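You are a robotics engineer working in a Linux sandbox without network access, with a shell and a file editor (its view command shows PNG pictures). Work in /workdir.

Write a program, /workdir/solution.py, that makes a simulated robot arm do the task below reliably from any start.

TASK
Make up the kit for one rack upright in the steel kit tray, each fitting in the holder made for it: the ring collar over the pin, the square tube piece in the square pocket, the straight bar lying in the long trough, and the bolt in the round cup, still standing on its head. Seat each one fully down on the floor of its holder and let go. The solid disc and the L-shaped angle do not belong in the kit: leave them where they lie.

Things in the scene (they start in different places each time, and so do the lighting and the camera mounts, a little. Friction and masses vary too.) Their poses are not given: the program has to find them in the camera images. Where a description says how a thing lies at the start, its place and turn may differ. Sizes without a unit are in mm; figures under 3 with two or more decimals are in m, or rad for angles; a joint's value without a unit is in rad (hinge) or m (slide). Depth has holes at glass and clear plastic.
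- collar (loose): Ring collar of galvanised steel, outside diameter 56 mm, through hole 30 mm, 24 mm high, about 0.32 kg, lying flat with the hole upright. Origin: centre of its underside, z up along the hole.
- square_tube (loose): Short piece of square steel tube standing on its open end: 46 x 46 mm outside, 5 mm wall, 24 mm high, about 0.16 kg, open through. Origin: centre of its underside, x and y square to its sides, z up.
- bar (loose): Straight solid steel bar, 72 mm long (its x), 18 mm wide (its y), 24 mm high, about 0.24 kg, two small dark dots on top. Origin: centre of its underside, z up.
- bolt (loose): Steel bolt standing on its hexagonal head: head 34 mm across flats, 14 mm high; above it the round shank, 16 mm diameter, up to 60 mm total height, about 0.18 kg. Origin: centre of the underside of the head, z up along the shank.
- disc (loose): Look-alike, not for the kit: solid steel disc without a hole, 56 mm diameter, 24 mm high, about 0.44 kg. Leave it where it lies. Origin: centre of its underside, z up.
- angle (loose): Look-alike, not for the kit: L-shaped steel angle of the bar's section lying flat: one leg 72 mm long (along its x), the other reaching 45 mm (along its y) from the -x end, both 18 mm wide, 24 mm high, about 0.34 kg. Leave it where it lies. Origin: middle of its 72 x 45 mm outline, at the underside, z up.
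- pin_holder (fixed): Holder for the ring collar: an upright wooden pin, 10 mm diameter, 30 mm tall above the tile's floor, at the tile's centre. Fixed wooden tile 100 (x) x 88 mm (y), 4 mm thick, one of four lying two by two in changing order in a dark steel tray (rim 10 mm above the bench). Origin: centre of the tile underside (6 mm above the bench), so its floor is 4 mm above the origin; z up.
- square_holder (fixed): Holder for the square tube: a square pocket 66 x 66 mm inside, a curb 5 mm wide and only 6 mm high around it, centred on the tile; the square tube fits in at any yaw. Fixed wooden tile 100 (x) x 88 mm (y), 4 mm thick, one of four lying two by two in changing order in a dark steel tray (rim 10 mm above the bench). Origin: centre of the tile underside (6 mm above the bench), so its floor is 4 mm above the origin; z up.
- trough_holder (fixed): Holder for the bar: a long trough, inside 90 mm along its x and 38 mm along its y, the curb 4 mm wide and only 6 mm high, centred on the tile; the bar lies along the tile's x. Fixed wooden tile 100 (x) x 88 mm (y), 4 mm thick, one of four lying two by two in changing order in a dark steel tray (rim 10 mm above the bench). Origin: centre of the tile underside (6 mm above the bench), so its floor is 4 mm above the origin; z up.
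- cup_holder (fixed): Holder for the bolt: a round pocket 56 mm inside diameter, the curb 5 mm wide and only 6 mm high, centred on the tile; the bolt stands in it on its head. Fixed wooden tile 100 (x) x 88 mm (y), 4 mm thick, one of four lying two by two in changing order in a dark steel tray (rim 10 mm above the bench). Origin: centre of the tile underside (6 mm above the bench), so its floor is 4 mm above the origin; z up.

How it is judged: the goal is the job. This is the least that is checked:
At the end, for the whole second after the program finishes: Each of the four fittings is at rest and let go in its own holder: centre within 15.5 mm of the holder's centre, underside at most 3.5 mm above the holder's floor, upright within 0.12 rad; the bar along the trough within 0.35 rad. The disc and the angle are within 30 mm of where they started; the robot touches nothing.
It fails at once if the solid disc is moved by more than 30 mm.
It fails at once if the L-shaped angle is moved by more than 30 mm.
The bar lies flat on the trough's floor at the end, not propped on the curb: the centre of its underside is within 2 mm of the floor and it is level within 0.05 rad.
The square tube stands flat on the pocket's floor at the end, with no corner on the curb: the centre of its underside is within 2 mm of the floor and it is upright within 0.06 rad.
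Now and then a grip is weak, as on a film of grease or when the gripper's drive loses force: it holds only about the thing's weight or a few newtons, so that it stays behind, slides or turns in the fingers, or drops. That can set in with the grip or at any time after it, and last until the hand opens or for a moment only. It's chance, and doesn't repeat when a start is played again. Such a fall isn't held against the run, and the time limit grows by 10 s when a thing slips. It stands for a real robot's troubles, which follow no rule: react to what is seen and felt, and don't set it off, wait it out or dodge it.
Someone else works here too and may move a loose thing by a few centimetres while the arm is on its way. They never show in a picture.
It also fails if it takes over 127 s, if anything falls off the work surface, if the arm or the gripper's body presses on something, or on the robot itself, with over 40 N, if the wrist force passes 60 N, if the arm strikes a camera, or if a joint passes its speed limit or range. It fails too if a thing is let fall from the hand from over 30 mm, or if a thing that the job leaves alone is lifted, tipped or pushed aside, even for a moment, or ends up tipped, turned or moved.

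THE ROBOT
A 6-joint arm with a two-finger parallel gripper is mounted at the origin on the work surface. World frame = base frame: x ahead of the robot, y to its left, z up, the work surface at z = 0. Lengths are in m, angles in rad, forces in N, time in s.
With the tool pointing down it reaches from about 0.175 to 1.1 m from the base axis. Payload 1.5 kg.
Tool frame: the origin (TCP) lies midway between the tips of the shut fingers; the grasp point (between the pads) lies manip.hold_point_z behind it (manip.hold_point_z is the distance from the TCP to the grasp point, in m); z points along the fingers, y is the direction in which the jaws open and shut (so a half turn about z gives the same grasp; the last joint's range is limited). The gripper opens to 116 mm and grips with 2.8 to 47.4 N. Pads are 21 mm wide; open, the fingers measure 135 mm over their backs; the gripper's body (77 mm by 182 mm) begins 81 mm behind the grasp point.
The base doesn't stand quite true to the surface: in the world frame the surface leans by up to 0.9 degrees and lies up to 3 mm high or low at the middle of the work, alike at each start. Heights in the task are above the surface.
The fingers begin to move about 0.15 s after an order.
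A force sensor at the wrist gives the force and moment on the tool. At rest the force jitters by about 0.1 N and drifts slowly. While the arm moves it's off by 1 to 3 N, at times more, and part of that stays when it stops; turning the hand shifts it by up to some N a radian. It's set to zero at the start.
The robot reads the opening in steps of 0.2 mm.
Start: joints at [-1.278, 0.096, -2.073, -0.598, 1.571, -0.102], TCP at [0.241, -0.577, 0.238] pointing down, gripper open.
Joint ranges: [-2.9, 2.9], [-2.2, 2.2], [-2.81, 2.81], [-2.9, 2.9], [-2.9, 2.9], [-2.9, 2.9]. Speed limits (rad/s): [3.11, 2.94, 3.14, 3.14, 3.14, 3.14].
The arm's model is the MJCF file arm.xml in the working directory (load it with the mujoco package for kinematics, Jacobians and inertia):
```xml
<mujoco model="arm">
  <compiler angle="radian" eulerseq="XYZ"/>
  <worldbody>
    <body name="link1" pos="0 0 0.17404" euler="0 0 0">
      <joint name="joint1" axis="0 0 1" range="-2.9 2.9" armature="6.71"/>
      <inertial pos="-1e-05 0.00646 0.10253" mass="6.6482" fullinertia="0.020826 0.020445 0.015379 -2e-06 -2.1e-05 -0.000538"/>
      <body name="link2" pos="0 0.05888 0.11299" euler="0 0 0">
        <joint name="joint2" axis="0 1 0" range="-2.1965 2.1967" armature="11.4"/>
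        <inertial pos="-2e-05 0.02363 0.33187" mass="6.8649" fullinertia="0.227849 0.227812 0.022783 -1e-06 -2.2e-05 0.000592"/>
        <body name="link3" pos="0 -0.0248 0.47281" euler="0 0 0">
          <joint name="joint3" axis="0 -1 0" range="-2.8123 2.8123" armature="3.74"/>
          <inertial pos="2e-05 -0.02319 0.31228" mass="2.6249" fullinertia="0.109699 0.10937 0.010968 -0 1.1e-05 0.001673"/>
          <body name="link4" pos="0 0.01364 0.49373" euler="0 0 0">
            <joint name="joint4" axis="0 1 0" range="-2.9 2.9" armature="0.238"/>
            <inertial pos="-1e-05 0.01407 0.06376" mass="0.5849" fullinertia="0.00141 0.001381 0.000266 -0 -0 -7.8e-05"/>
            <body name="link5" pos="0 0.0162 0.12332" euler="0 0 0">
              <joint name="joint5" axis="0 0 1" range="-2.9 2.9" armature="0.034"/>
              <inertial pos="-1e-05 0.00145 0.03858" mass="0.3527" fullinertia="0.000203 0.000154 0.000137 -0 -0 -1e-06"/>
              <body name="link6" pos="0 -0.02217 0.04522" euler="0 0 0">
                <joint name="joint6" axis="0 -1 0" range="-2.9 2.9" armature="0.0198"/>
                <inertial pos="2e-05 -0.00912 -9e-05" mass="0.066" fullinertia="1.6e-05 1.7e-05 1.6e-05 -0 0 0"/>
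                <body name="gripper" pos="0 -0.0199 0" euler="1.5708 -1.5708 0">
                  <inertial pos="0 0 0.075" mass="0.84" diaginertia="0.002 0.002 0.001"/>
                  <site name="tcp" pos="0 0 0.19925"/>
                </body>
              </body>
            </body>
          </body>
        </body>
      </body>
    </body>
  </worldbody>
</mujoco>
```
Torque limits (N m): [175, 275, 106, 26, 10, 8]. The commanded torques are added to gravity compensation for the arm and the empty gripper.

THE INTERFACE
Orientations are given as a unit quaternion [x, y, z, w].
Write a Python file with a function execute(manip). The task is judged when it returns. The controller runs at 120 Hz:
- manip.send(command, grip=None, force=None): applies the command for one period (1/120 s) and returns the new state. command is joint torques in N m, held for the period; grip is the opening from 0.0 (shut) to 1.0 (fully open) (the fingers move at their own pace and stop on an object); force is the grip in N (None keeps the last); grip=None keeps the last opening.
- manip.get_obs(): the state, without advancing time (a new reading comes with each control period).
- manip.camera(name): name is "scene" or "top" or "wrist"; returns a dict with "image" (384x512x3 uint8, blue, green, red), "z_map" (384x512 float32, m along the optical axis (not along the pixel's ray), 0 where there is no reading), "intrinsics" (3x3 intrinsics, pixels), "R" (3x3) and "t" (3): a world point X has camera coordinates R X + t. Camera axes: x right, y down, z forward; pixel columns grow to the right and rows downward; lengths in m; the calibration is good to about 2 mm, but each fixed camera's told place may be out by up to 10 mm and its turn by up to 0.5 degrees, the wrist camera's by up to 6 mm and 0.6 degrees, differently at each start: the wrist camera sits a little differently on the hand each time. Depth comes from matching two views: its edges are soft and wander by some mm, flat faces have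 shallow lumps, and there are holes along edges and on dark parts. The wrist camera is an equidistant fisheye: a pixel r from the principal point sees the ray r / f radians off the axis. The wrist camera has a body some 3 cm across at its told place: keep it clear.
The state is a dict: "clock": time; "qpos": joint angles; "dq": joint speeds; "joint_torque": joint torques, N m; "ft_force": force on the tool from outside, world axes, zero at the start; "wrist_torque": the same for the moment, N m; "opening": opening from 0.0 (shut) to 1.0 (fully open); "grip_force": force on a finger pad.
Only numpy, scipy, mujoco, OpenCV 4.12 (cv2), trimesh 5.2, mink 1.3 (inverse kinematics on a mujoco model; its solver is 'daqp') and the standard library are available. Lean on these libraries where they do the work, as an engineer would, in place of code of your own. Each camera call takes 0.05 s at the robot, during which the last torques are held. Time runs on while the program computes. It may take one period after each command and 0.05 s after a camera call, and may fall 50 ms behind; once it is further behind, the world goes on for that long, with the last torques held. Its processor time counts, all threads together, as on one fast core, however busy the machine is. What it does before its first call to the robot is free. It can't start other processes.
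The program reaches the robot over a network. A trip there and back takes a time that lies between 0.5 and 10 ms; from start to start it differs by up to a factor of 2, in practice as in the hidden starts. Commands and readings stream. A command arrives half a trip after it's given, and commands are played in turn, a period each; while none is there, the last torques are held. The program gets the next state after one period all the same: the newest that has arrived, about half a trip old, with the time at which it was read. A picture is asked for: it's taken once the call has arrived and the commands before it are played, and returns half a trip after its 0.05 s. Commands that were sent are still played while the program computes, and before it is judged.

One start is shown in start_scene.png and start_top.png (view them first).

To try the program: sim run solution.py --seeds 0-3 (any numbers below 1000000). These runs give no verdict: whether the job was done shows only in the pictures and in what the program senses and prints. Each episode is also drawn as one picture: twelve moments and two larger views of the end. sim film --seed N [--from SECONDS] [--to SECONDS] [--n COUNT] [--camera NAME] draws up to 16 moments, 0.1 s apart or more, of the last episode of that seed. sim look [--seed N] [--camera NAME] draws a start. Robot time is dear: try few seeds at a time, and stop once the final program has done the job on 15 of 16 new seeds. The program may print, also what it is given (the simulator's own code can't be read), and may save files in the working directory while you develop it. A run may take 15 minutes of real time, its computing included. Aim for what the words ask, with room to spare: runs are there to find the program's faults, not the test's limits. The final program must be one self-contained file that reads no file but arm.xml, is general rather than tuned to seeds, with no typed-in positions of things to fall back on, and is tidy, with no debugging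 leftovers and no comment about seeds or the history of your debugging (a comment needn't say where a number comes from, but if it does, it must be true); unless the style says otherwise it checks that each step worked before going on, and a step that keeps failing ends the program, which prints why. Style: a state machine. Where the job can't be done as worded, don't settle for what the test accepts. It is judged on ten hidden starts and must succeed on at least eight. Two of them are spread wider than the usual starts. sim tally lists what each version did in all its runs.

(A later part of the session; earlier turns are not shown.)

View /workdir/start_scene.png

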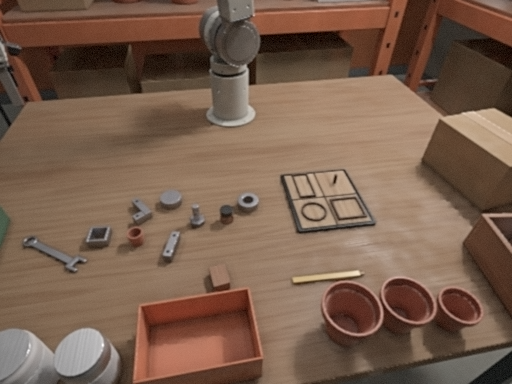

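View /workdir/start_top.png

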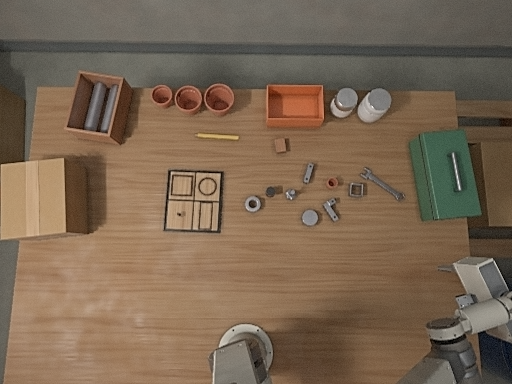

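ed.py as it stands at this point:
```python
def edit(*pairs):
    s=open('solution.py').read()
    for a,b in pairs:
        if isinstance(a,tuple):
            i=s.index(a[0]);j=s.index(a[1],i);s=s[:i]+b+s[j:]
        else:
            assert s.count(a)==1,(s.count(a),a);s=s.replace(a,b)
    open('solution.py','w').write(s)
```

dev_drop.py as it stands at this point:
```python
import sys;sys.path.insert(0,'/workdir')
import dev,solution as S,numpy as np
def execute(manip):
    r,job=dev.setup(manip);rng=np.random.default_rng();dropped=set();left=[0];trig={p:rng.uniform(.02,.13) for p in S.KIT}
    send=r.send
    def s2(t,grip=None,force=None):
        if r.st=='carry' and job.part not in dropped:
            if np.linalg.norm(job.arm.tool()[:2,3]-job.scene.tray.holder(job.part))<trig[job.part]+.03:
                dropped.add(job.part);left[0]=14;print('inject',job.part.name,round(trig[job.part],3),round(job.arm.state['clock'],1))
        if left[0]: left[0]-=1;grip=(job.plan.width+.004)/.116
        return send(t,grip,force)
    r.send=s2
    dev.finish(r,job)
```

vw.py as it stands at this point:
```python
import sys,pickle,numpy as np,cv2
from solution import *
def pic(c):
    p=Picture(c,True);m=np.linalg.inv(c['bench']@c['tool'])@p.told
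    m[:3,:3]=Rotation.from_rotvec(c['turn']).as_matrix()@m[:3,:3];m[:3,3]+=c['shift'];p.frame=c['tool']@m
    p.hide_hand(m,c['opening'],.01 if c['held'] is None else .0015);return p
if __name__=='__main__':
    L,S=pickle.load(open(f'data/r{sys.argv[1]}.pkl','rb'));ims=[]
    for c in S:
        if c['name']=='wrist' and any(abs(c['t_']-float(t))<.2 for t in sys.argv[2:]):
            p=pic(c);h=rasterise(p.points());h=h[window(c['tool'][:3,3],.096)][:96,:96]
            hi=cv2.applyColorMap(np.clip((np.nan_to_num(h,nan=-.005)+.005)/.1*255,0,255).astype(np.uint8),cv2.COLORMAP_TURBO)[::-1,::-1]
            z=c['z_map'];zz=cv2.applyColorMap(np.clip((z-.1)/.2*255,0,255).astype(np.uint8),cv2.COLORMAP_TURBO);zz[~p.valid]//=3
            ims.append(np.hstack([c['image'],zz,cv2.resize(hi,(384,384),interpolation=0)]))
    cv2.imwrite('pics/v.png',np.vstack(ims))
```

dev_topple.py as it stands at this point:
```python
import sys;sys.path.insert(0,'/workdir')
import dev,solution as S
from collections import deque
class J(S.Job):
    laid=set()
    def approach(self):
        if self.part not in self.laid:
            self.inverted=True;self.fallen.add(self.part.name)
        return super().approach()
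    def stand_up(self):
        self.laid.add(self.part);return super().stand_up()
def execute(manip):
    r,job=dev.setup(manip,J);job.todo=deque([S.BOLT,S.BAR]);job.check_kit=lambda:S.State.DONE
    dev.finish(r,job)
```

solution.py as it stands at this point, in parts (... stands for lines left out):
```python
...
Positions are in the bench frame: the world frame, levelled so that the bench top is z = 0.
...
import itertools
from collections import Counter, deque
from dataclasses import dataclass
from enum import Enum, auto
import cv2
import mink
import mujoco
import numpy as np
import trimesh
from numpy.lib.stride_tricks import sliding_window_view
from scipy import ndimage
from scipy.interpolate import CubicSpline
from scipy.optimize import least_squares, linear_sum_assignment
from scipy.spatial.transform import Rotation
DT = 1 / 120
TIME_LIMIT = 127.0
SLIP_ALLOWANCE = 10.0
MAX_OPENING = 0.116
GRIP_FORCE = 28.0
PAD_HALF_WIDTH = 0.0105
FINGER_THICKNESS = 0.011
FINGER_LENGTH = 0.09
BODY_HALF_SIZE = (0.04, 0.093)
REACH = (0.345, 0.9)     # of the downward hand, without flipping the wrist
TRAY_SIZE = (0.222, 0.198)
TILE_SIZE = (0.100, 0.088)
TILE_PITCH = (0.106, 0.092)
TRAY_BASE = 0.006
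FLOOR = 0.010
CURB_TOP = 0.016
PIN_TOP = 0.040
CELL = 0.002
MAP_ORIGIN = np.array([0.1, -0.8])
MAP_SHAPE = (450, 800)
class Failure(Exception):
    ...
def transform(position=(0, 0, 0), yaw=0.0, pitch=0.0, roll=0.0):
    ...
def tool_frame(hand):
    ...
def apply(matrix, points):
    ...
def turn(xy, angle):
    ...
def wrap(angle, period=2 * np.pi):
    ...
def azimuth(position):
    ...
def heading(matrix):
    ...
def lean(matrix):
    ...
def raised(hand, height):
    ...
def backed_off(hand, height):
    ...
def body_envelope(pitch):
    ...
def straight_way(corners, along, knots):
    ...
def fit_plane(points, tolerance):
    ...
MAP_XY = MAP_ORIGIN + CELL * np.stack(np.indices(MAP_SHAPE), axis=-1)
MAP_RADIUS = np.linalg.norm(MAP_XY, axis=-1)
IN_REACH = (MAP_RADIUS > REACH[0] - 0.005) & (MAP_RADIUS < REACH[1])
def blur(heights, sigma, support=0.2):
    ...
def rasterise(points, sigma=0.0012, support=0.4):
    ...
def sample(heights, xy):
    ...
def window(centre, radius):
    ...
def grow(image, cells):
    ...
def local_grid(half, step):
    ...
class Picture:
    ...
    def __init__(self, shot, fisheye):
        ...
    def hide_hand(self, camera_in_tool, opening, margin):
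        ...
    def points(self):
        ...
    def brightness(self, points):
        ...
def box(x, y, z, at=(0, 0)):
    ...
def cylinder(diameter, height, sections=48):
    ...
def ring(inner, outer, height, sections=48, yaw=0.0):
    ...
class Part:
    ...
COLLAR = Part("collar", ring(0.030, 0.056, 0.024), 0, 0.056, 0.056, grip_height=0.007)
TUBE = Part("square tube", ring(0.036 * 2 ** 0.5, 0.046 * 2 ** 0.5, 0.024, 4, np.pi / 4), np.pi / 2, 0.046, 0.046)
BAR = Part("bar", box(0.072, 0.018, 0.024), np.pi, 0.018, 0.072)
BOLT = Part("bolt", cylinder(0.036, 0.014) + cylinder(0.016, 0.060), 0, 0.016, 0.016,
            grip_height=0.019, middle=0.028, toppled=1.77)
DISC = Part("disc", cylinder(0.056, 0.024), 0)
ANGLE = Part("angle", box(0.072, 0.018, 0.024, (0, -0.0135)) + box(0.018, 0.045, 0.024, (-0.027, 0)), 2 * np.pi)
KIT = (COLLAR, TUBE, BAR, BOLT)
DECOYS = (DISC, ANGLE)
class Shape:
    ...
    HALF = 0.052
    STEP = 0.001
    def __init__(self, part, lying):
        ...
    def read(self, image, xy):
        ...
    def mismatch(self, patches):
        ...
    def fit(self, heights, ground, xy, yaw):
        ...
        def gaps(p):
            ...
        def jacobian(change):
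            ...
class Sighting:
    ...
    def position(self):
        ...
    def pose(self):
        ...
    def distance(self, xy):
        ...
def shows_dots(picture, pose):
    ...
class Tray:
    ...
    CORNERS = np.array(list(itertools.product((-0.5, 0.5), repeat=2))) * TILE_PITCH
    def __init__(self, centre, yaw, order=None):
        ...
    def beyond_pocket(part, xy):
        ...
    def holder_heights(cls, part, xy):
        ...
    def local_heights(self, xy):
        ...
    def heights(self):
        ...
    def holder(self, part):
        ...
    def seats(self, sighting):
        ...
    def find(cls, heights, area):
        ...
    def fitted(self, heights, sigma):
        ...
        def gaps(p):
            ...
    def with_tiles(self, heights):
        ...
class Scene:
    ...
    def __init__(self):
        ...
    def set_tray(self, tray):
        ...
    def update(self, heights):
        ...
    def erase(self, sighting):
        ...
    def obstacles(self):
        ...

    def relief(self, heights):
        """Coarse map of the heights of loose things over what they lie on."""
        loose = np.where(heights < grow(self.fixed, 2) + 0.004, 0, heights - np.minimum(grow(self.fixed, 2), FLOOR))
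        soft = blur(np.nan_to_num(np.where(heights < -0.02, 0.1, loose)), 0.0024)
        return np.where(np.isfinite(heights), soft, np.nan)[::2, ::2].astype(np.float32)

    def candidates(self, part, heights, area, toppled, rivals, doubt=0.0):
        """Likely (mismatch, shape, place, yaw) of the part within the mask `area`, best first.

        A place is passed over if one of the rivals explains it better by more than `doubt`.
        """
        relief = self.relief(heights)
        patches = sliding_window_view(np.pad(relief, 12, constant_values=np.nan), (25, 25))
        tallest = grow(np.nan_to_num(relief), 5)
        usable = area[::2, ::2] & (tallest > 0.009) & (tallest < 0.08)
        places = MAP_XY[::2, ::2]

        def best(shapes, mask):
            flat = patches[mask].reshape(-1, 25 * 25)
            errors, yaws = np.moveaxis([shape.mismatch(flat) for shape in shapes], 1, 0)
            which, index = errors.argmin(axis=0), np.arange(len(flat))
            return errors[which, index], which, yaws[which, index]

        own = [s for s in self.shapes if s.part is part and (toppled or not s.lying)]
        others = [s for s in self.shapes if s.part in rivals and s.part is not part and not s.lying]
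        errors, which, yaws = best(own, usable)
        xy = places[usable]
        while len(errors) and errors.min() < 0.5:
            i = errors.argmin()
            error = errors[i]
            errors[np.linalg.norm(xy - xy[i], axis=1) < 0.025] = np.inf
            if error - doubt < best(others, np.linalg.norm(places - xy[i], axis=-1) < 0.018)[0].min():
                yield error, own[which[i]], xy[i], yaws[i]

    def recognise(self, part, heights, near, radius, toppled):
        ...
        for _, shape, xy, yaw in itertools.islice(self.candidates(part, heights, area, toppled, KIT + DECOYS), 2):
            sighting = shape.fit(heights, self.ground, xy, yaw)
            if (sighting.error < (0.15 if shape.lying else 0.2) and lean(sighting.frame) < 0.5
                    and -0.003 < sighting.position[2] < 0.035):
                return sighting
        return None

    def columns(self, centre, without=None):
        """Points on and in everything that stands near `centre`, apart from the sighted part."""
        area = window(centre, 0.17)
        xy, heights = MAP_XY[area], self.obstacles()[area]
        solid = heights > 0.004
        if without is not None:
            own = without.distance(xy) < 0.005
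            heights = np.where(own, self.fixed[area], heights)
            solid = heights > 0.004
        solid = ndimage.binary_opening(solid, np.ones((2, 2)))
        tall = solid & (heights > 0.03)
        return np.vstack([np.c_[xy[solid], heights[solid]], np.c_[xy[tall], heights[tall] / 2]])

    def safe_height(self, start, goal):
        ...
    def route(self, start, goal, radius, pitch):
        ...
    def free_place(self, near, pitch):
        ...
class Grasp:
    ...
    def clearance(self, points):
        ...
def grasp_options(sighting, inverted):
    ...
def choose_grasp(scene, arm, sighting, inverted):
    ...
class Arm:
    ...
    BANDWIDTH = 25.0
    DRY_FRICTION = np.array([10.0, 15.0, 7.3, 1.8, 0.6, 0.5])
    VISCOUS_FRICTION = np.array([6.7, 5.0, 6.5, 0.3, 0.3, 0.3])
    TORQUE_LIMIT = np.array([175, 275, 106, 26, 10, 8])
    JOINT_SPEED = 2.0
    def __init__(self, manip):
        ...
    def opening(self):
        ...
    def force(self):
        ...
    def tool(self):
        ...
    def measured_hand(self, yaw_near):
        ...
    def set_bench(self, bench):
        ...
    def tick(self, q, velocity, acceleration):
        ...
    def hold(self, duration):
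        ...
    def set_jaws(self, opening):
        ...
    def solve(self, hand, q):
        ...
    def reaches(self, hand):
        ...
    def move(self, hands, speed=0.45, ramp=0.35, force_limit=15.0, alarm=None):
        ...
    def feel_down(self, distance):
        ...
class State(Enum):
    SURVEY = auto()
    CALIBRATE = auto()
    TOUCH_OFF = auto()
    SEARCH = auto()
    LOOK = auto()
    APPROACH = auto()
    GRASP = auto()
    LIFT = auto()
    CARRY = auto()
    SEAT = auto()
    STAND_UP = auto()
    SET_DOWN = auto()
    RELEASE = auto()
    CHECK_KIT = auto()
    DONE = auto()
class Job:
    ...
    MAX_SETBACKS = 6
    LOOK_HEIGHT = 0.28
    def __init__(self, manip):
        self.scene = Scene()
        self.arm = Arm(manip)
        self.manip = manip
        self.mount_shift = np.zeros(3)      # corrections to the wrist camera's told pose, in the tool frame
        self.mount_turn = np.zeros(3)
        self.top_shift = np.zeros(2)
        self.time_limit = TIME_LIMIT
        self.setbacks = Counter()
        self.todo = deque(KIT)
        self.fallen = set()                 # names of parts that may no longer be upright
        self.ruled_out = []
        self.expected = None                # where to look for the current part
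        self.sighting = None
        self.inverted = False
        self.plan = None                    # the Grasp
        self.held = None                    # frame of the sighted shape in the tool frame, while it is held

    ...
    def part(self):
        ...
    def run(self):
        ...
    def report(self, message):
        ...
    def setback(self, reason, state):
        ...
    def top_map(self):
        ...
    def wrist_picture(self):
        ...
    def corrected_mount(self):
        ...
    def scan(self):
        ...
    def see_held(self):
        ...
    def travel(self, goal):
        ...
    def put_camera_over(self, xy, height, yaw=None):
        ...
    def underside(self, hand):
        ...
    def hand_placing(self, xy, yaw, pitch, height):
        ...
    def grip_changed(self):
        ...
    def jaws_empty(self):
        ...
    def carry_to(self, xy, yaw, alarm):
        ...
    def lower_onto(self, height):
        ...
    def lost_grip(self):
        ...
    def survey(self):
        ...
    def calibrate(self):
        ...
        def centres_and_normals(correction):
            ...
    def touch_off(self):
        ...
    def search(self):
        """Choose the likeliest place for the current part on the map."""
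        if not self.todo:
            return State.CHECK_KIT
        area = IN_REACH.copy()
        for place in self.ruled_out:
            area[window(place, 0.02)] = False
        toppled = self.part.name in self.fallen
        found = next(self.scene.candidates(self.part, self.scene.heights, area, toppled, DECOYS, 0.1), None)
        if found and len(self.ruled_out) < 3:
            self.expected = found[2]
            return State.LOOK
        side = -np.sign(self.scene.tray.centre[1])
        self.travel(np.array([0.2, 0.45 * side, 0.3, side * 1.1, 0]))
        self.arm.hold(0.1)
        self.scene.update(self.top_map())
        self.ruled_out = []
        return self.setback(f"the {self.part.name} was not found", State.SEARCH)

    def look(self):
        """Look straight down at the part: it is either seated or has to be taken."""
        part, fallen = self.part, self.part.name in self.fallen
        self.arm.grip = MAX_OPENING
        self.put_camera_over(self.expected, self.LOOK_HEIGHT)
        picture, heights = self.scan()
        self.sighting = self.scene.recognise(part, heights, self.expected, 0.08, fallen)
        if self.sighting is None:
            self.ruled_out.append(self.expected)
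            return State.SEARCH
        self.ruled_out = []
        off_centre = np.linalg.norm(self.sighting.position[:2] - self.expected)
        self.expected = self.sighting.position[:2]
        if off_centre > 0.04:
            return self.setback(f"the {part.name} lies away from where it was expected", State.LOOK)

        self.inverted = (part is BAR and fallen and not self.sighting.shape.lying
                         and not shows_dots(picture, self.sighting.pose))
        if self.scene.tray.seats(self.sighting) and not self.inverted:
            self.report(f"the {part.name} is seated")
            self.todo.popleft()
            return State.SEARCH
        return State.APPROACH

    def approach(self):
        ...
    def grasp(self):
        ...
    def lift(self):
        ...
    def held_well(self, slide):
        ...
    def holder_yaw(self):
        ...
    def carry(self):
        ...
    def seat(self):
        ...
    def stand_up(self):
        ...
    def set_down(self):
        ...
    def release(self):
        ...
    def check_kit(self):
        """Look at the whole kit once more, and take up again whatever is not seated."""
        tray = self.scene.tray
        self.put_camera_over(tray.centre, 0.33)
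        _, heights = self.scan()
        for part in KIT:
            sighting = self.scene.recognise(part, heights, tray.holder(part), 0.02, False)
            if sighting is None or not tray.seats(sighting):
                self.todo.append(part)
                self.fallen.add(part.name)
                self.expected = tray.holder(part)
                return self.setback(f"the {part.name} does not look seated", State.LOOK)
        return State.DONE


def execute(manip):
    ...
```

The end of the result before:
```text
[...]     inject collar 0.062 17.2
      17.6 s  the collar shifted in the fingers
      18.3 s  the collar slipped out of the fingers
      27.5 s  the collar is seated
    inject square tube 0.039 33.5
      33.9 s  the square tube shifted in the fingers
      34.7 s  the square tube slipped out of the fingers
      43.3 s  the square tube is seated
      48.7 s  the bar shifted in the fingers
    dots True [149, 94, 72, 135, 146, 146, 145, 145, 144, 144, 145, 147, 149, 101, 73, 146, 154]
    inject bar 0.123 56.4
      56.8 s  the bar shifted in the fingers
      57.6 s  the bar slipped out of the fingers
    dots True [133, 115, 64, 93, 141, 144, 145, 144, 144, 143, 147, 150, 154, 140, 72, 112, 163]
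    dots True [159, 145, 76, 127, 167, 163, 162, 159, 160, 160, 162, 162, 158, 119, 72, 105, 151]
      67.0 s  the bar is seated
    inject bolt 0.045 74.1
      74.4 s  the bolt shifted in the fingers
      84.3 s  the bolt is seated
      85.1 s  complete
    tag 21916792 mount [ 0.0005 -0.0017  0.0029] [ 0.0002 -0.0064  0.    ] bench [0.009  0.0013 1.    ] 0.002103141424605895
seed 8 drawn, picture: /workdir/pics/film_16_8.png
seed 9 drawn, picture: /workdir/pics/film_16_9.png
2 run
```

```bash
cd /workdir; sed -n '/17.[0-9]* *stopped/,/ 28\./p' data/r21915785.txt | head -30; sed -n '/ 37\.[0-9]* /,/ 50\./p' data/r21915785.txt; grep -A6 stopped data/r21916792.txt | grep -v "SEARCH\|seated"; sed -i "s/^from solution import \*/from solution import */" vw.py; python vw.py 21915785 $(grep -A1 "38.* LOOK" data/r21915785.txt | tail -1 | cut -c1-6)
```

View /workdir/pics/v.png

```text
 17.49     stopped [ 0.5843  0.3048  0.0579  0.5257 -0.002 ] [ 1.2045 -0.4966 -0.0492] under 0.0508
 17.59 ## the collar shifted in the fingers
 17.59 SET_DOWN collar [ 0.5843  0.3048  0.0579  0.5257 -0.002 ]
 17.66     stopped [ 0.5844  0.3048  0.058   0.5257 -0.002 ] [0.7546 0.517  0.1515] under 0.0508
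 18.33 ## the collar slipped out of the fingers
 18.33 LOOK collar [ 0.5844  0.3048  0.1     0.5257 -0.002 ]
 18.99     fit collar  [0.5766 0.2788 0.0001] yaw -0.013 lean 0.012 err 0.017 rel [ 0.0092 -0.0859]
 18.99 APPROACH collar [0.5283 0.2634 0.1006 0.5257 0.    ]
 20.48     fit collar  [0.5768 0.2786 0.0002] yaw 0.000 lean 0.006 err 0.035 rel [ 0.0094 -0.086 ]
 20.48 GRASP collar [0.5767 0.2789 0.0472 1.8194 0.    ]
 22.07 LIFT collar [0.5767 0.2789 0.0072 1.8194 0.    ]
 22.68     fit collar  [0.5772 0.2786 0.022 ] yaw -0.013 lean 0.008 err 0.048 rel [ 0.0098 -0.0861]
 22.68 CARRY collar [0.5767 0.2789 0.0292 1.8194 0.    ]
 24.18     fit collar  [0.5673 0.3647 0.052 ] yaw 0.250 lean 0.001 err 0.064 rel [-0.0001  0.    ]
 24.18 SEAT collar [0.5673 0.3652 0.0591 1.8194 0.    ]
 26.28     stopped [0.5674 0.3647 0.0174 1.8212 0.0004] [ 0.4511  0.7843 -0.4883] under 0.0101
 26.28 RELEASE collar [0.5674 0.3647 0.0174 1.8212 0.0004]
 27.32 LOOK collar [0.5674 0.3647 0.0724 1.8212 0.0004]
 27.98     fit collar  [0.567  0.3648 0.0101] yaw 0.000 lean 0.007 err 0.056 rel [-0.0004  0.0001]
 27.98 ## the collar is seated
 27.98 SEARCH square tube [0.592  0.2995 0.1006 1.8212 0.    ]
 27.98 LOOK square tube [0.592  0.2995 0.1006 1.8212 0.    ]
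 30.24     fit square tube  [ 0.5535 -0.3634 -0.0006] yaw 0.652 lean 0.028 err 0.053 rel [ 0.0906 -0.7103]
 30.24 APPROACH square tube [ 0.5218 -0.4308  0.1006  1.012   0.    ]
 31.27     fit square tube  [ 0.5536 -0.3628 -0.0001] yaw 0.645 lean 0.013 err 0.075 rel [ 0.0907 -0.7097]
 31.27 GRASP square tube [ 0.5537 -0.3635  0.0486  0.6522  0.    ]
 32.88 LIFT square tube [ 0.5537 -0.3635  0.0086  0.6522  0.    ]
 33.48     fit square tube  [ 0.5539 -0.3637  0.022 ] yaw 0.650 lean 0.013 err 0.123 rel [ 0.091  -0.7106]
 33.48 CARRY square tube [ 0.5537 -0.3635  0.0306  0.6522  0.    ]
 37.27     stopped [ 0.4498  0.3195  0.0406  0.1848 -0.0004] [-0.1861  0.0021 -0.3252] under 0.032
 37.27     stopped [ 0.4498  0.3195  0.0406  0.1848 -0.0004] [-0.1861  0.0021 -0.3252] under 0.032
 37.38 ## the square tube shifted in the fingers
 37.38 SET_DOWN square tube [ 0.4498  0.3195  0.0406  0.1848 -0.0004]
 37.44     stopped [ 0.4499  0.3196  0.0406  0.1847 -0.0005] [ 0.6755  0.0983 -0.3868] under 0.0321
 38.20 ## the square tube slipped out of the fingers
 38.20 LOOK square tube [ 0.4499  0.3196  0.1     0.1847 -0.0005]
 38.86 SEARCH square tube [0.3832 0.2992 0.1006 0.1847 0.    ]
 38.86 LOOK square tube [0.3832 0.2992 0.1006 0.1847 0.    ]
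 40.55     fit square tube lying [ 0.487  -0.1636 -0.004 ] yaw 0.875 lean 0.035 err 0.271 rel [ 0.0241 -0.5105]
 40.55 SEARCH square tube [ 0.4213 -0.1843  0.1007  0.1847  0.    ]
 40.55 LOOK square tube [ 0.4213 -0.1843  0.1007  0.1847  0.    ]
 41.88     fit square tube lying [ 0.8558 -0.0764  0.0075] yaw 1.543 lean 0.100 err 0.510 rel [ 0.3929 -0.4233]
 41.88     fit square tube lying [ 0.811  -0.0759 -0.0177] yaw 1.578 lean 0.089 err 0.492 rel [ 0.3481 -0.4228]
 41.88 SEARCH square tube [ 0.7093 -0.0603  0.1006  0.1847  0.    ]
 44.01 ## the square tube was not found
 44.01 SEARCH square tube [ 0.2  -0.45  0.3  -1.1   0.  ]
 44.01 LOOK square tube [ 0.2  -0.45  0.3  -1.1   0.  ]
 45.68     fit square tube lying [ 0.4878 -0.1636 -0.004 ] yaw 0.697 lean 0.029 err 0.260 rel [ 0.0249 -0.5106]
 45.68 SEARCH square tube [ 0.4457 -0.1057  0.1006 -1.1     0.    ]
 45.68 LOOK square tube [ 0.4457 -0.1057  0.1006 -1.1     0.    ]
 47.23     fit square tube lying [ 0.9256 -0.12    0.0111] yaw -0.000 lean 0.087 err 0.535 rel [ 0.4627 -0.467 ]
 47.23     fit square tube lying [ 0.9251 -0.0866  0.0183] yaw 0.000 lean 0.099 err 0.638 rel [ 0.4622 -0.4335]
 47.23 SEARCH square tube [ 0.8137 -0.0178  0.1007 -1.1     0.    ]
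 47.23 LOOK square tube [ 0.8137 -0.0178  0.1007 -1.1     0.    ]
 48.94 SEARCH square tube [ 0.3537 -0.1657  0.1006 -1.1     0.    ]
 50.39 ## the square tube was not found
  9.19     stopped [ 0.5163  0.283   0.0071  0.5024 -0.0001] [-7.5094 -3.2699 12.9734] under None
  9.76 LOOK collar [0.5162 0.2832 0.07   0.5017 0.    ]
 11.37     fit collar  [ 0.5226 -0.1521 -0.0001] yaw 0.000 lean 0.007 err 0.023 rel [-0.0981 -0.4528]
 11.37 APPROACH collar [ 0.483  -0.1801  0.1007  0.5017  0.    ]
 12.40     fit collar  [ 0.5228 -0.152  -0.0003] yaw 0.000 lean 0.009 err 0.026 rel [-0.098  -0.4527]
 12.40 GRASP collar [ 0.5227 -0.1521  0.0557  1.0472  0.    ]
--
 17.45     stopped [0.5928 0.2672 0.0596 1.0469 0.0004] [-0.9236 -0.3331 -0.0109] under 0.0521
 17.55 ## the collar shifted in the fingers
 17.55 SET_DOWN collar [0.5928 0.2672 0.0596 1.0469 0.0004]
 17.62     stopped [0.5929 0.2672 0.0597 1.0469 0.0003] [-0.4622  0.1694  0.2049] under 0.0521
 18.28 ## the collar slipped out of the fingers
 18.28 LOOK collar [0.5929 0.2672 0.1    1.0469 0.0003]
 18.94     fit collar  [0.5968 0.2784 0.0097] yaw -0.120 lean 0.004 err 0.039 rel [-0.0239 -0.0223]
 18.94 APPROACH collar [0.5649 0.2034 0.1006 1.0469 0.    ]
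 19.94     fit collar  [0.5966 0.2785 0.0097] yaw 0.000 lean 0.008 err 0.052 rel [-0.0242 -0.0223]
 19.94 GRASP collar [0.5968 0.2785 0.0627 0.9277 0.    ]
--
 25.81     stopped [ 0.6207  0.3007  0.0228  0.9272 -0.0001] [-0.6364 -0.1626  0.5353] under 0.0094
 25.81 RELEASE collar [ 0.6207  0.3007  0.0228  0.9272 -0.0001]
 26.84 LOOK collar [ 0.6207  0.3007  0.0778  0.9272 -0.0001]
 27.50     fit collar  [0.6209 0.3004 0.0097] yaw 0.007 lean 0.006 err 0.052 rel [ 0.0001 -0.0004]
 27.50 LOOK square tube [0.5853 0.2406 0.1006 0.9272 0.    ]
--
 33.75     stopped [0.5295 0.2653 0.0408 1.6975 0.0023] [-0.2244 -0.5758  0.069 ] under 0.0321
 33.85 ## the square tube shifted in the fingers
 33.85 SET_DOWN square tube [0.5295 0.2653 0.0408 1.6975 0.0023]
 33.92     stopped [0.5295 0.2653 0.0408 1.6975 0.0024] [-0.7076 -0.1125 -0.1476] under 0.0321
 34.68 ## the square tube slipped out of the fingers
 34.68 LOOK square tube [0.5295 0.2653 0.1    1.6975 0.0024]
 35.34     fit square tube  [0.5255 0.2735 0.0119] yaw 0.118 lean 0.116 err 0.067 rel [ 0.0093 -0.0096]
 35.34 APPROACH square tube [0.546  0.1975 0.1006 1.6975 0.    ]
 36.33     fit square tube  [0.5247 0.2745 0.0121] yaw 0.134 lean 0.110 err 0.068 rel [ 0.0085 -0.0087]
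 36.33 GRASP square tube [0.5252 0.2746 0.062  1.6891 0.    ]
--
 41.63     stopped [ 0.5165  0.2824  0.0195  1.7379 -0.1093] [-1.0903 -0.3121  2.3427] under 0.0094
 41.63 RELEASE square tube [ 0.5165  0.2824  0.0195  1.7379 -0.1093]
 42.67 LOOK square tube [ 0.5175  0.2764  0.0745  1.7379 -0.1093]
 43.33     fit square tube  [0.5166 0.2823 0.0092] yaw 0.192 lean 0.003 err 0.082 rel [ 0.0004 -0.0008]
 43.33 LOOK bar [0.5356 0.2153 0.1007 1.7379 0.    ]
--
 48.58     stopped [ 0.5988 -0.2899  0.0096  0.2107 -0.0002] [-0.4515  0.1972 -1.6848] under 0.0002
 48.68 ## the bar shifted in the fingers
 48.68 SET_DOWN bar [ 0.5988 -0.2899  0.0096  0.2107 -0.0002]
 48.92 RELEASE bar [ 0.5988 -0.2899  0.0084  0.2107 -0.0002]
 49.96 LOOK bar [ 0.5988 -0.2899  0.0634  0.2107 -0.0002]
 50.62     fit bar  [ 0.5986 -0.2892  0.0001] yaw 1.782 lean 0.005 err 0.015 rel [-0.0374 -0.4993]
 50.62 APPROACH bar [ 0.5326 -0.312   0.1006  0.2107  0.    ]
--
 56.72     stopped [0.6091 0.107  0.042  1.4199 0.0002] [-0.7162 -0.6078 -0.5522] under 0.0324
 56.82 ## the bar shifted in the fingers
 56.82 SET_DOWN bar [0.6091 0.107  0.042  1.4199 0.0002]
 56.88     stopped [0.6091 0.107  0.042  1.4199 0.0002] [-0.7366 -0.0704 -0.3934] under 0.0324
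 57.63 ## the bar slipped out of the fingers
 57.63 LOOK bar [0.6091 0.107  0.1    1.4199 0.0002]
 58.29     fit bar  [ 0.611   0.1174 -0.    ] yaw 3.000 lean 0.006 err 0.017 rel [-0.025  -0.0926]
 58.29 APPROACH bar [0.6063 0.0373 0.1006 1.4199 0.    ]
 59.93     fit bar  [ 0.61    0.1172 -0.0001] yaw 3.010 lean 0.006 err 0.021 rel [-0.026  -0.0928]
 59.93 GRASP bar [ 0.6109  0.1174  0.055  -0.1417  0.    ]
--
 65.30     stopped [ 0.6369  0.2101  0.0252  0.1653 -0.0005] [-0.5476 -0.0114  1.0336] under 0.0098
 65.30 RELEASE bar [ 0.6369  0.2101  0.0252  0.1653 -0.0005]
 66.33 LOOK bar [ 0.6369  0.2101  0.0802  0.1653 -0.0005]
 66.99     fit bar  [0.6361 0.2097 0.01  ] yaw 0.176 lean 0.006 err 0.021 rel [ 0.0001 -0.0003]
 66.99 LOOK bolt [0.5698 0.1911 0.1006 0.1653 0.    ]
--
 74.33     stopped [0.5408 0.1678 0.0513 0.2676 0.0006] [-0.3628  0.511  -0.4716] under 0.032
 74.43 ## the bolt shifted in the fingers
 74.43 SET_DOWN bolt [0.5408 0.1678 0.0513 0.2676 0.0006]
 74.56     stopped [ 0.5414  0.1679  0.0512  0.2676 -0.0015] [-2.1314 -0.3331  8.9675] under 0.0319
 74.56 RELEASE bolt [ 0.5414  0.1679  0.0512  0.2676 -0.0015]
 75.59 LOOK bolt [ 0.5413  0.1679  0.1062  0.2676 -0.0015]
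 76.25     fit bolt  [0.5407 0.1679 0.0158] yaw 0.000 lean 0.002 err 0.012 rel [ 0.0092 -0.0246]
 76.25 APPROACH bolt [0.4766 0.1421 0.1006 0.2676 0.    ]
 77.40     fit bolt  [0.5409 0.1681 0.0157] yaw 0.000 lean 0.005 err 0.047 rel [ 0.0094 -0.0243]
 77.40 GRASP bolt [0.5407 0.1679 0.0961 0.2618 0.    ]
--
 82.66     stopped [ 0.5304  0.1923  0.029   0.2612 -0.0003] [-1.1553  0.0688  2.1899] under 0.0097
 82.66 RELEASE bolt [ 0.5304  0.1923  0.029   0.2612 -0.0003]
 83.69 LOOK bolt [ 0.5304  0.1923  0.084   0.2612 -0.0003]
 84.35     fit bolt  [0.5305 0.1923 0.0099] yaw 0.014 lean 0.002 err 0.012 rel [-0.001  -0.0001]
 84.35 CHECK_KIT  [0.4654 0.1669 0.1007 0.2612 0.    ]
```

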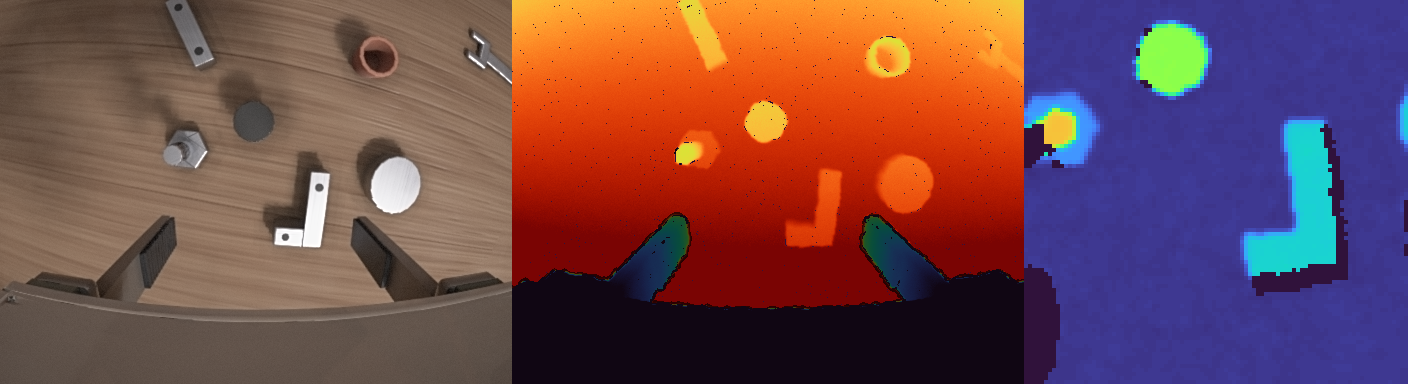

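```bash
cd /workdir; python vw.py 21915785 38.86; cat > off5.py <<'E'
import sys
from vw import *
np.set_printoptions(precision=4,suppress=True,linewidth=200)
sc=Scene();L,S=pickle.load(open(f'data/r{sys.argv[1]}.pkl','rb'));t=S[-1]['tray'];sc.set_tray(Tray(t[0],t[1],{p:t[2][p.name] for p in KIT}))
c=[c for c in S if abs(c['t_']-float(sys.argv[2]))<.2][0];p=pic(c);h=rasterise(p.points());part=[q for q in KIT if q.name==c['part']][0]
area=np.zeros(MAP_SHAPE,bool);area[window(p.frame[:2,3],.08)]=True
for e,s,xy,y in sc.candidates(part,h,area,True,DECOYS,9):
    f=s.fit(h,sc.ground,xy,y);print(e,s.lying,xy,f.position,lean(f.frame),f.error)
print(sc.recognise(part,h,p.frame[:2,3],.08,True) is not None)
E
python off5.py 21915785 38.86
```

View /workdir/pics/v.png

```text
0.3388546407222748 False [0.456 0.32 ] [0.4557 0.318  0.0155] 0.007848723995476642 0.1264191619392652
False
```

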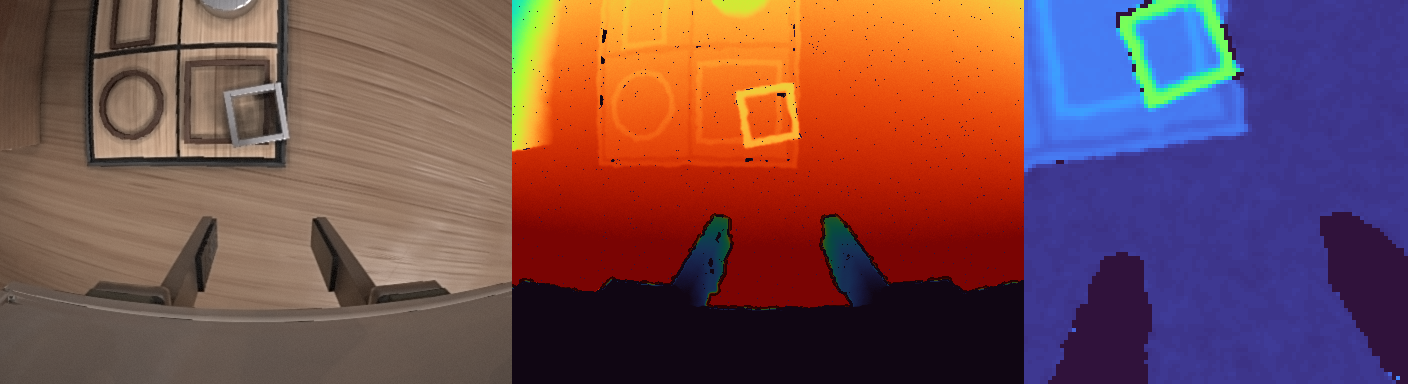

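```bash
cd /workdir; python - <<'E'
from ed import edit
edit(
(("    def candidates(","    def columns("),'''    def shapes_of(self, part, toppled):
        return [shape for shape in self.shapes if shape.part is part and (toppled or not shape.lying)]

    @staticmethod
    def candidates(shapes, relief, area):
        """Likely (shape, place, yaw) of the shapes within the mask `area`, best first."""
        tallest = grow(np.nan_to_num(relief), 5)
        usable = area[::2, ::2] & (tallest > 0.009) & (tallest < 0.08)
        patches = sliding_window_view(np.pad(relief, 12, constant_values=np.nan), (25, 25))[usable].reshape(-1, 25 * 25)
        errors, yaws = np.moveaxis([shape.mismatch(patches) for shape in shapes], 1, 0)
        xy = MAP_XY[::2, ::2][usable]
        while errors.min(initial=np.inf) < 0.55:
            which, i = np.unravel_index(errors.argmin(), errors.shape)
            errors[which, np.linalg.norm(xy - xy[i], axis=1) < 0.025] = np.inf
            yield shapes[which], xy[i], yaws[which, i]

    def recognise(self, part, heights, near, radius, toppled):
        """The part as a fresh wrist map shows it around `near`, unless another thing fits better; or None."""
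        relief = self.relief(heights)

        def fits(shapes, centre, extent, count):
            area = np.zeros(MAP_SHAPE, bool)
            area[window(centre, extent)] = True
            found = itertools.islice(self.candidates(shapes, relief, area), count)
            return sorted((shape.fit(heights, self.ground, xy, yaw) for shape, xy, yaw in found), key=lambda s: s.error)

        rivals = [shape for shape in self.shapes if shape.part is not part and not shape.lying]
        for sighting in fits(self.shapes_of(part, toppled), near, radius, 3):
            if (sighting.error < (0.15 if sighting.shape.lying else 0.2) and lean(sighting.frame) < 0.5
                    and -0.003 < sighting.position[2] < 0.035
                    and all(sighting.error < rival.error for rival in fits(rivals, sighting.position, 0.018, 2))):
                return sighting
        return None

'''),
('''        toppled = self.part.name in self.fallen
        found = next(self.scene.candidates(self.part, self.scene.heights, area, toppled, DECOYS, 0.1), None)
''','''        shapes = self.scene.shapes_of(self.part, self.part in self.fallen)
        found = next(self.scene.candidates(shapes, self.scene.relief(self.scene.heights), area), None)
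'''),
("self.expected = found[2]","self.expected = found[1]"),
("self.part, self.part.name in self.fallen","self.part, self.part in self.fallen"),
("self.fallen.add(self.part.name)","self.fallen.add(self.part)"),("self.fallen.add(part.name)","self.fallen.add(part)"),
("# names of parts that","# parts that"),
)
E
sed -i 's/self.fallen.add(self.part.name)/self.fallen.add(self.part)/' dev_topple.py
cat > off6.py <<'E'
# every part against every stored empty-hand view: list all accepted sightings, to expose confusions
import sys,glob
from vw import *
np.set_printoptions(precision=3,suppress=True,linewidth=200)
sc=Scene()
for f in sys.argv[1:]:
  L,S=pickle.load(open(f,'rb'));t=S[-1]['tray'];sc.set_tray(Tray(t[0],t[1],{p:t[2][p.name] for p in KIT}));out={p.name:{} for p in KIT}
  for c in S:
    if c['name']!='wrist' or c['st'] not in('look','approach','check_kit'): continue
    p=pic(c);h=rasterise(p.points())
    for part in KIT:
        s=sc.recognise(part,h,p.frame[:2,3],.14,True)
        if s:
            k=[q for q in out[part.name] if np.hypot(q[0]-s.position[0],q[1]-s.position[1])<.01 and q[2]==s.shape.lying] or [(round(float(s.position[0]),3),round(float(s.position[1]),3),s.shape.lying)]
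            out[part.name].setdefault(k[0],[]).append(round(float(s.error),2))
  print(f)
  for k,v in out.items(): print('  ',k,{a:(len(b),min(b)) for a,b in v.items()})
E
OMP_NUM_THREADS=1 python off6.py data/r*.pkl old/r21907511.pkl; mv data/r* old; sim run dev_drop.py --seeds 10-12
```

```text
data/r21915785.pkl
   collar {(0.697, -0.138, False): (2, 0.01), (0.577, 0.279, False): (2, 0.02), (0.567, 0.365, False): (3, 0.06)}
   square tube {(0.553, -0.363, False): (2, 0.05), (0.456, 0.318, False): (3, 0.11)}
   bar {(0.56, -0.09, False): (7, 0.02)}
   bolt {(0.453, -0.106, False): (10, 0.03)}
data/r21916792.pkl
   collar {(0.523, -0.152, False): (2, 0.02), (0.597, 0.278, False): (2, 0.04), (0.621, 0.3, False): (9, 0.05)}
   square tube {(0.686, 0.058, False): (2, 0.05), (0.525, 0.274, False): (2, 0.07), (0.517, 0.282, False): (6, 0.06)}
   bar {(0.599, -0.29, False): (5, 0.02), (0.611, 0.117, False): (2, 0.02), (0.636, 0.21, False): (5, 0.01)}
   bolt {(0.657, -0.141, False): (6, 0.01), (0.541, 0.168, False): (2, 0.01), (0.53, 0.192, False): (2, 0.01)}
old/r21907511.pkl
   collar {(0.539, -0.142, False): (1, 0.03)}
   square tube {}
   bar {(0.567, -0.29, False): (2, 0.16), (0.537, 0.058, False): (3, 0.02), (0.536, 0.059, True): (2, 0.02), (0.564, 0.297, False): (1, 0.02)}
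   bolt {(0.629, -0.224, False): (1, 0.02), (0.509, -0.387, True): (1, 0.03), (0.503, -0.386, False): (2, 0.02), (0.459, 0.314, False): (2, 0.03)}
seed 10: ran (12.61 s, 0.36 s of it while the program computed)
  peaks (forces smoothed over 0.04 s; joint_speed as a share of its limit): {'wrist_N': 17.56, 'joint_speed': 0.64}
  printed:
    Traceback (most recent call last):
      File "/workdir/dev.py", line 38, in finish
        try: job.run();job.report('complete')
             ~~~~~~~^^
      File "/workdir/solution.py", line 858, in run
        state = getattr(self, state.name.lower())()
      File "/workdir/dev.py", line 22, in w
        r.st=n;ev(n.upper(),job.todo[0].name if job.todo else '',job.arm.hand);return f()
                                                                                      ~^^
      File "/workdir/solution.py", line 1080, in look
        self.sighting = self.scene.recognise(part, heights, self.expected, 0.08, fallen)
                        ~~~~~~~~~~~~~~~~~~~~^^^^^^^^^^^^^^^^^^^^^^^^^^^^^^^^^^^^^^^^^^^^
      File "/workdir/solution.py", line 542, in recognise
        and all(sighting.error < rival.error for rival in fits(rivals, sighting.position, 0.018, 2))):
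                                                          ~~~~^^^^^^^^^^^^^^^^^^^^^^^^^^^^^^^^^^^^^
      File "/workdir/solution.py", line 536, in fits
        return sorted((shape.fit(heights, self.ground, xy, yaw) for shape, xy, yaw in found), key=lambda s: s.error)
      File "/workdir/solution.py", line 536, in <genexpr>
        return sorted((shape.fit(heights, self.ground, xy, yaw) for shape, xy, yaw in found), key=lambda s: s.error)
                       ~~~~~~~~~^^^^^^^^^^^^^^^^^^^^^^^^^^^^^^^
      File "/workdir/dev.py", line 26, in f2
        s=fit(self,*a);ev('    fit',self.part.name,'lying' if self.lying else '',s.position,'yaw %.3f lean %.3f err %.3f'%(S.heading(s.frame),S.lean(s.frame),s.error),'rel',s.position[:2]-job.scene.tray.holder(self.part));return s
                                                                                                                                                                                            ~~~~~~~~~~~~~~~~~~~~~^^^^^^^^^^^
      File "/workdir/solution.py", line 421, in holder
        return self.centre + turn(self.CORNERS[self.order[part]], self.yaw)
                                               ~~~~~~~~~~^^^^^^
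    KeyError: Part(name='disc', mesh=<trimesh.Trimesh(vertices.shape=(98, 3), faces.shape=(192, 3))>, period=0, width=0.0, length=0.0, grip_height=0.009, middle=0.012, toppled=1.5707963267948966)
    
    tag 21925936 mount [ 0.003   0.0037 -0.0027] [-0.0065  0.      0.    ] bench [0.009  0.0014 1.    ] 0.0020940472192356114
seed 11: ran (13.24 s, 0.31 s of it while the program computed)
  peaks (forces smoothed over 0.04 s; joint_speed as a share of its limit): {'wrist_N': 17.06, 'joint_speed': 0.64}
  printed:
    Traceback (most recent call last):
      File "/workdir/dev.py", line 38, in finish
        try: job.run();job.report('complete')
             ~~~~~~~^^
      File "/workdir/solution.py", line 858, in run
        state = getattr(self, state.name.lower())()
      File "/workdir/dev.py", line 22, in w
        r.st=n;ev(n.upper(),job.todo[0].name if job.todo else '',job.arm.hand);return f()
                                                                                      ~^^
      File "/workdir/solution.py", line 1080, in look
        self.sighting = self.scene.recognise(part, heights, self.expected, 0.08, fallen)
                        ~~~~~~~~~~~~~~~~~~~~^^^^^^^^^^^^^^^^^^^^^^^^^^^^^^^^^^^^^^^^^^^^
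      File "/workdir/solution.py", line 542, in recognise
        and all(sighting.error < rival.error for rival in fits(rivals, sighting.position, 0.018, 2))):
                                                          ~~~~^^^^^^^^^^^^^^^^^^^^^^^^^^^^^^^^^^^^^
      File "/workdir/solution.py", line 536, in fits
        return sorted((shape.fit(heights, self.ground, xy, yaw) for shape, xy, yaw in found), key=lambda s: s.error)
      File "/workdir/solution.py", line 536, in <genexpr>
        return sorted((shape.fit(heights, self.ground, xy, yaw) for shape, xy, yaw in found), key=lambda s: s.error)
                       ~~~~~~~~~^^^^^^^^^^^^^^^^^^^^^^^^^^^^^^^
      File "/workdir/dev.py", line 26, in f2
        s=fit(self,*a);ev('    fit',self.part.name,'lying' if self.lying else '',s.position,'yaw %.3f lean %.3f err %.3f'%(S.heading(s.frame),S.lean(s.frame),s.error),'rel',s.position[:2]-job.scene.tray.holder(self.part));return s
                                                                                                                                                                                            ~~~~~~~~~~~~~~~~~~~~~^^^^^^^^^^^
      File "/workdir/solution.py", line 421, in holder
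        return self.centre + turn(self.CORNERS[self.order[part]], self.yaw)
                                               ~~~~~~~~~~^^^^^^
    KeyError: Part(name='disc', mesh=<trimesh.Trimesh(vertices.shape=(98, 3), faces.shape=(192, 3))>, period=0, width=0.0, length=0.0, grip_height=0.009, middle=0.012, toppled=1.5707963267948966)
    
    tag 21925985 mount [ 0.0041 -0.0001 -0.0021] [0.0069 0.0017 0.    ] bench [0.009  0.0013 1.    ] 0.0020877950756179008
seed 12: ran (14.83 s, 0.36 s of it while the program computed)
  peaks (forces smoothed over 0.04 s; joint_speed as a share of its limit): {'wrist_N': 16.54, 'joint_speed': 0.64}
  printed:
    Traceback (most recent call last):
      File "/workdir/dev.py", line 38, in finish
        try: job.run();job.report('complete')
             ~~~~~~~^^
      File "/workdir/solution.py", line 858, in run
        state = getattr(self, state.name.lower())()
      File "/workdir/dev.py", line 22, in w
        r.st=n;ev(n.upper(),job.todo[0].name if job.todo else '',job.arm.hand);return f()
                                                                                      ~^^
      File "/workdir/solution.py", line 1080, in look
        self.sighting = self.scene.recognise(part, heights, self.expected, 0.08, fallen)
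                        ~~~~~~~~~~~~~~~~~~~~^^^^^^^^^^^^^^^^^^^^^^^^^^^^^^^^^^^^^^^^^^^^
      File "/workdir/solution.py", line 542, in recognise
        and all(sighting.error < rival.error for rival in fits(rivals, sighting.position, 0.018, 2))):
                                                          ~~~~^^^^^^^^^^^^^^^^^^^^^^^^^^^^^^^^^^^^^
      File "/workdir/solution.py", line 536, in fits
        return sorted((shape.fit(heights, self.ground, xy, yaw) for shape, xy, yaw in found), key=lambda s: s.error)
      File "/workdir/solution.py", line 536, in <genexpr>
        return sorted((shape.fit(heights, self.ground, xy, yaw) for shape, xy, yaw in found), key=lambda s: s.error)
                       ~~~~~~~~~^^^^^^^^^^^^^^^^^^^^^^^^^^^^^^^
      File "/workdir/dev.py", line 26, in f2
        s=fit(self,*a);ev('    fit',self.part.name,'lying' if self.lying else '',s.position,'yaw %.3f lean %.3f err %.3f'%(S.heading(s.frame),S.lean(s.frame),s.error),'rel',s.position[:2]-job.scene.tray.holder(self.part));return s
                                                                                                                                                                                            ~~~~~~~~~~~~~~~~~~~~~^^^^^^^^^^^
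      File "/workdir/solution.py", line 421, in holder
        return self.centre + turn(self.CORNERS[self.order[part]], self.yaw)
                                               ~~~~~~~~~~^^^^^^
    KeyError: Part(name='disc', mesh=<trimesh.Trimesh(vertices.shape=(98, 3), faces.shape=(192, 3))>, period=0, width=0.0, length=0.0, grip_height=0.009, middle=0.012, toppled=1.5707963267948966)
    
    tag 21925972 mount [-0.0022  0.0001  0.0052] [-0.0065  0.0012  0.    ] bench [0.009  0.0014 1.    ] 0.002093923833206176
seed 10 drawn, picture: /workdir/pics/film_19_10.png
seed 11 drawn, picture: /workdir/pics/film_19_11.png
seed 12 drawn, picture: /workdir/pics/film_19_12.png
3 run
```

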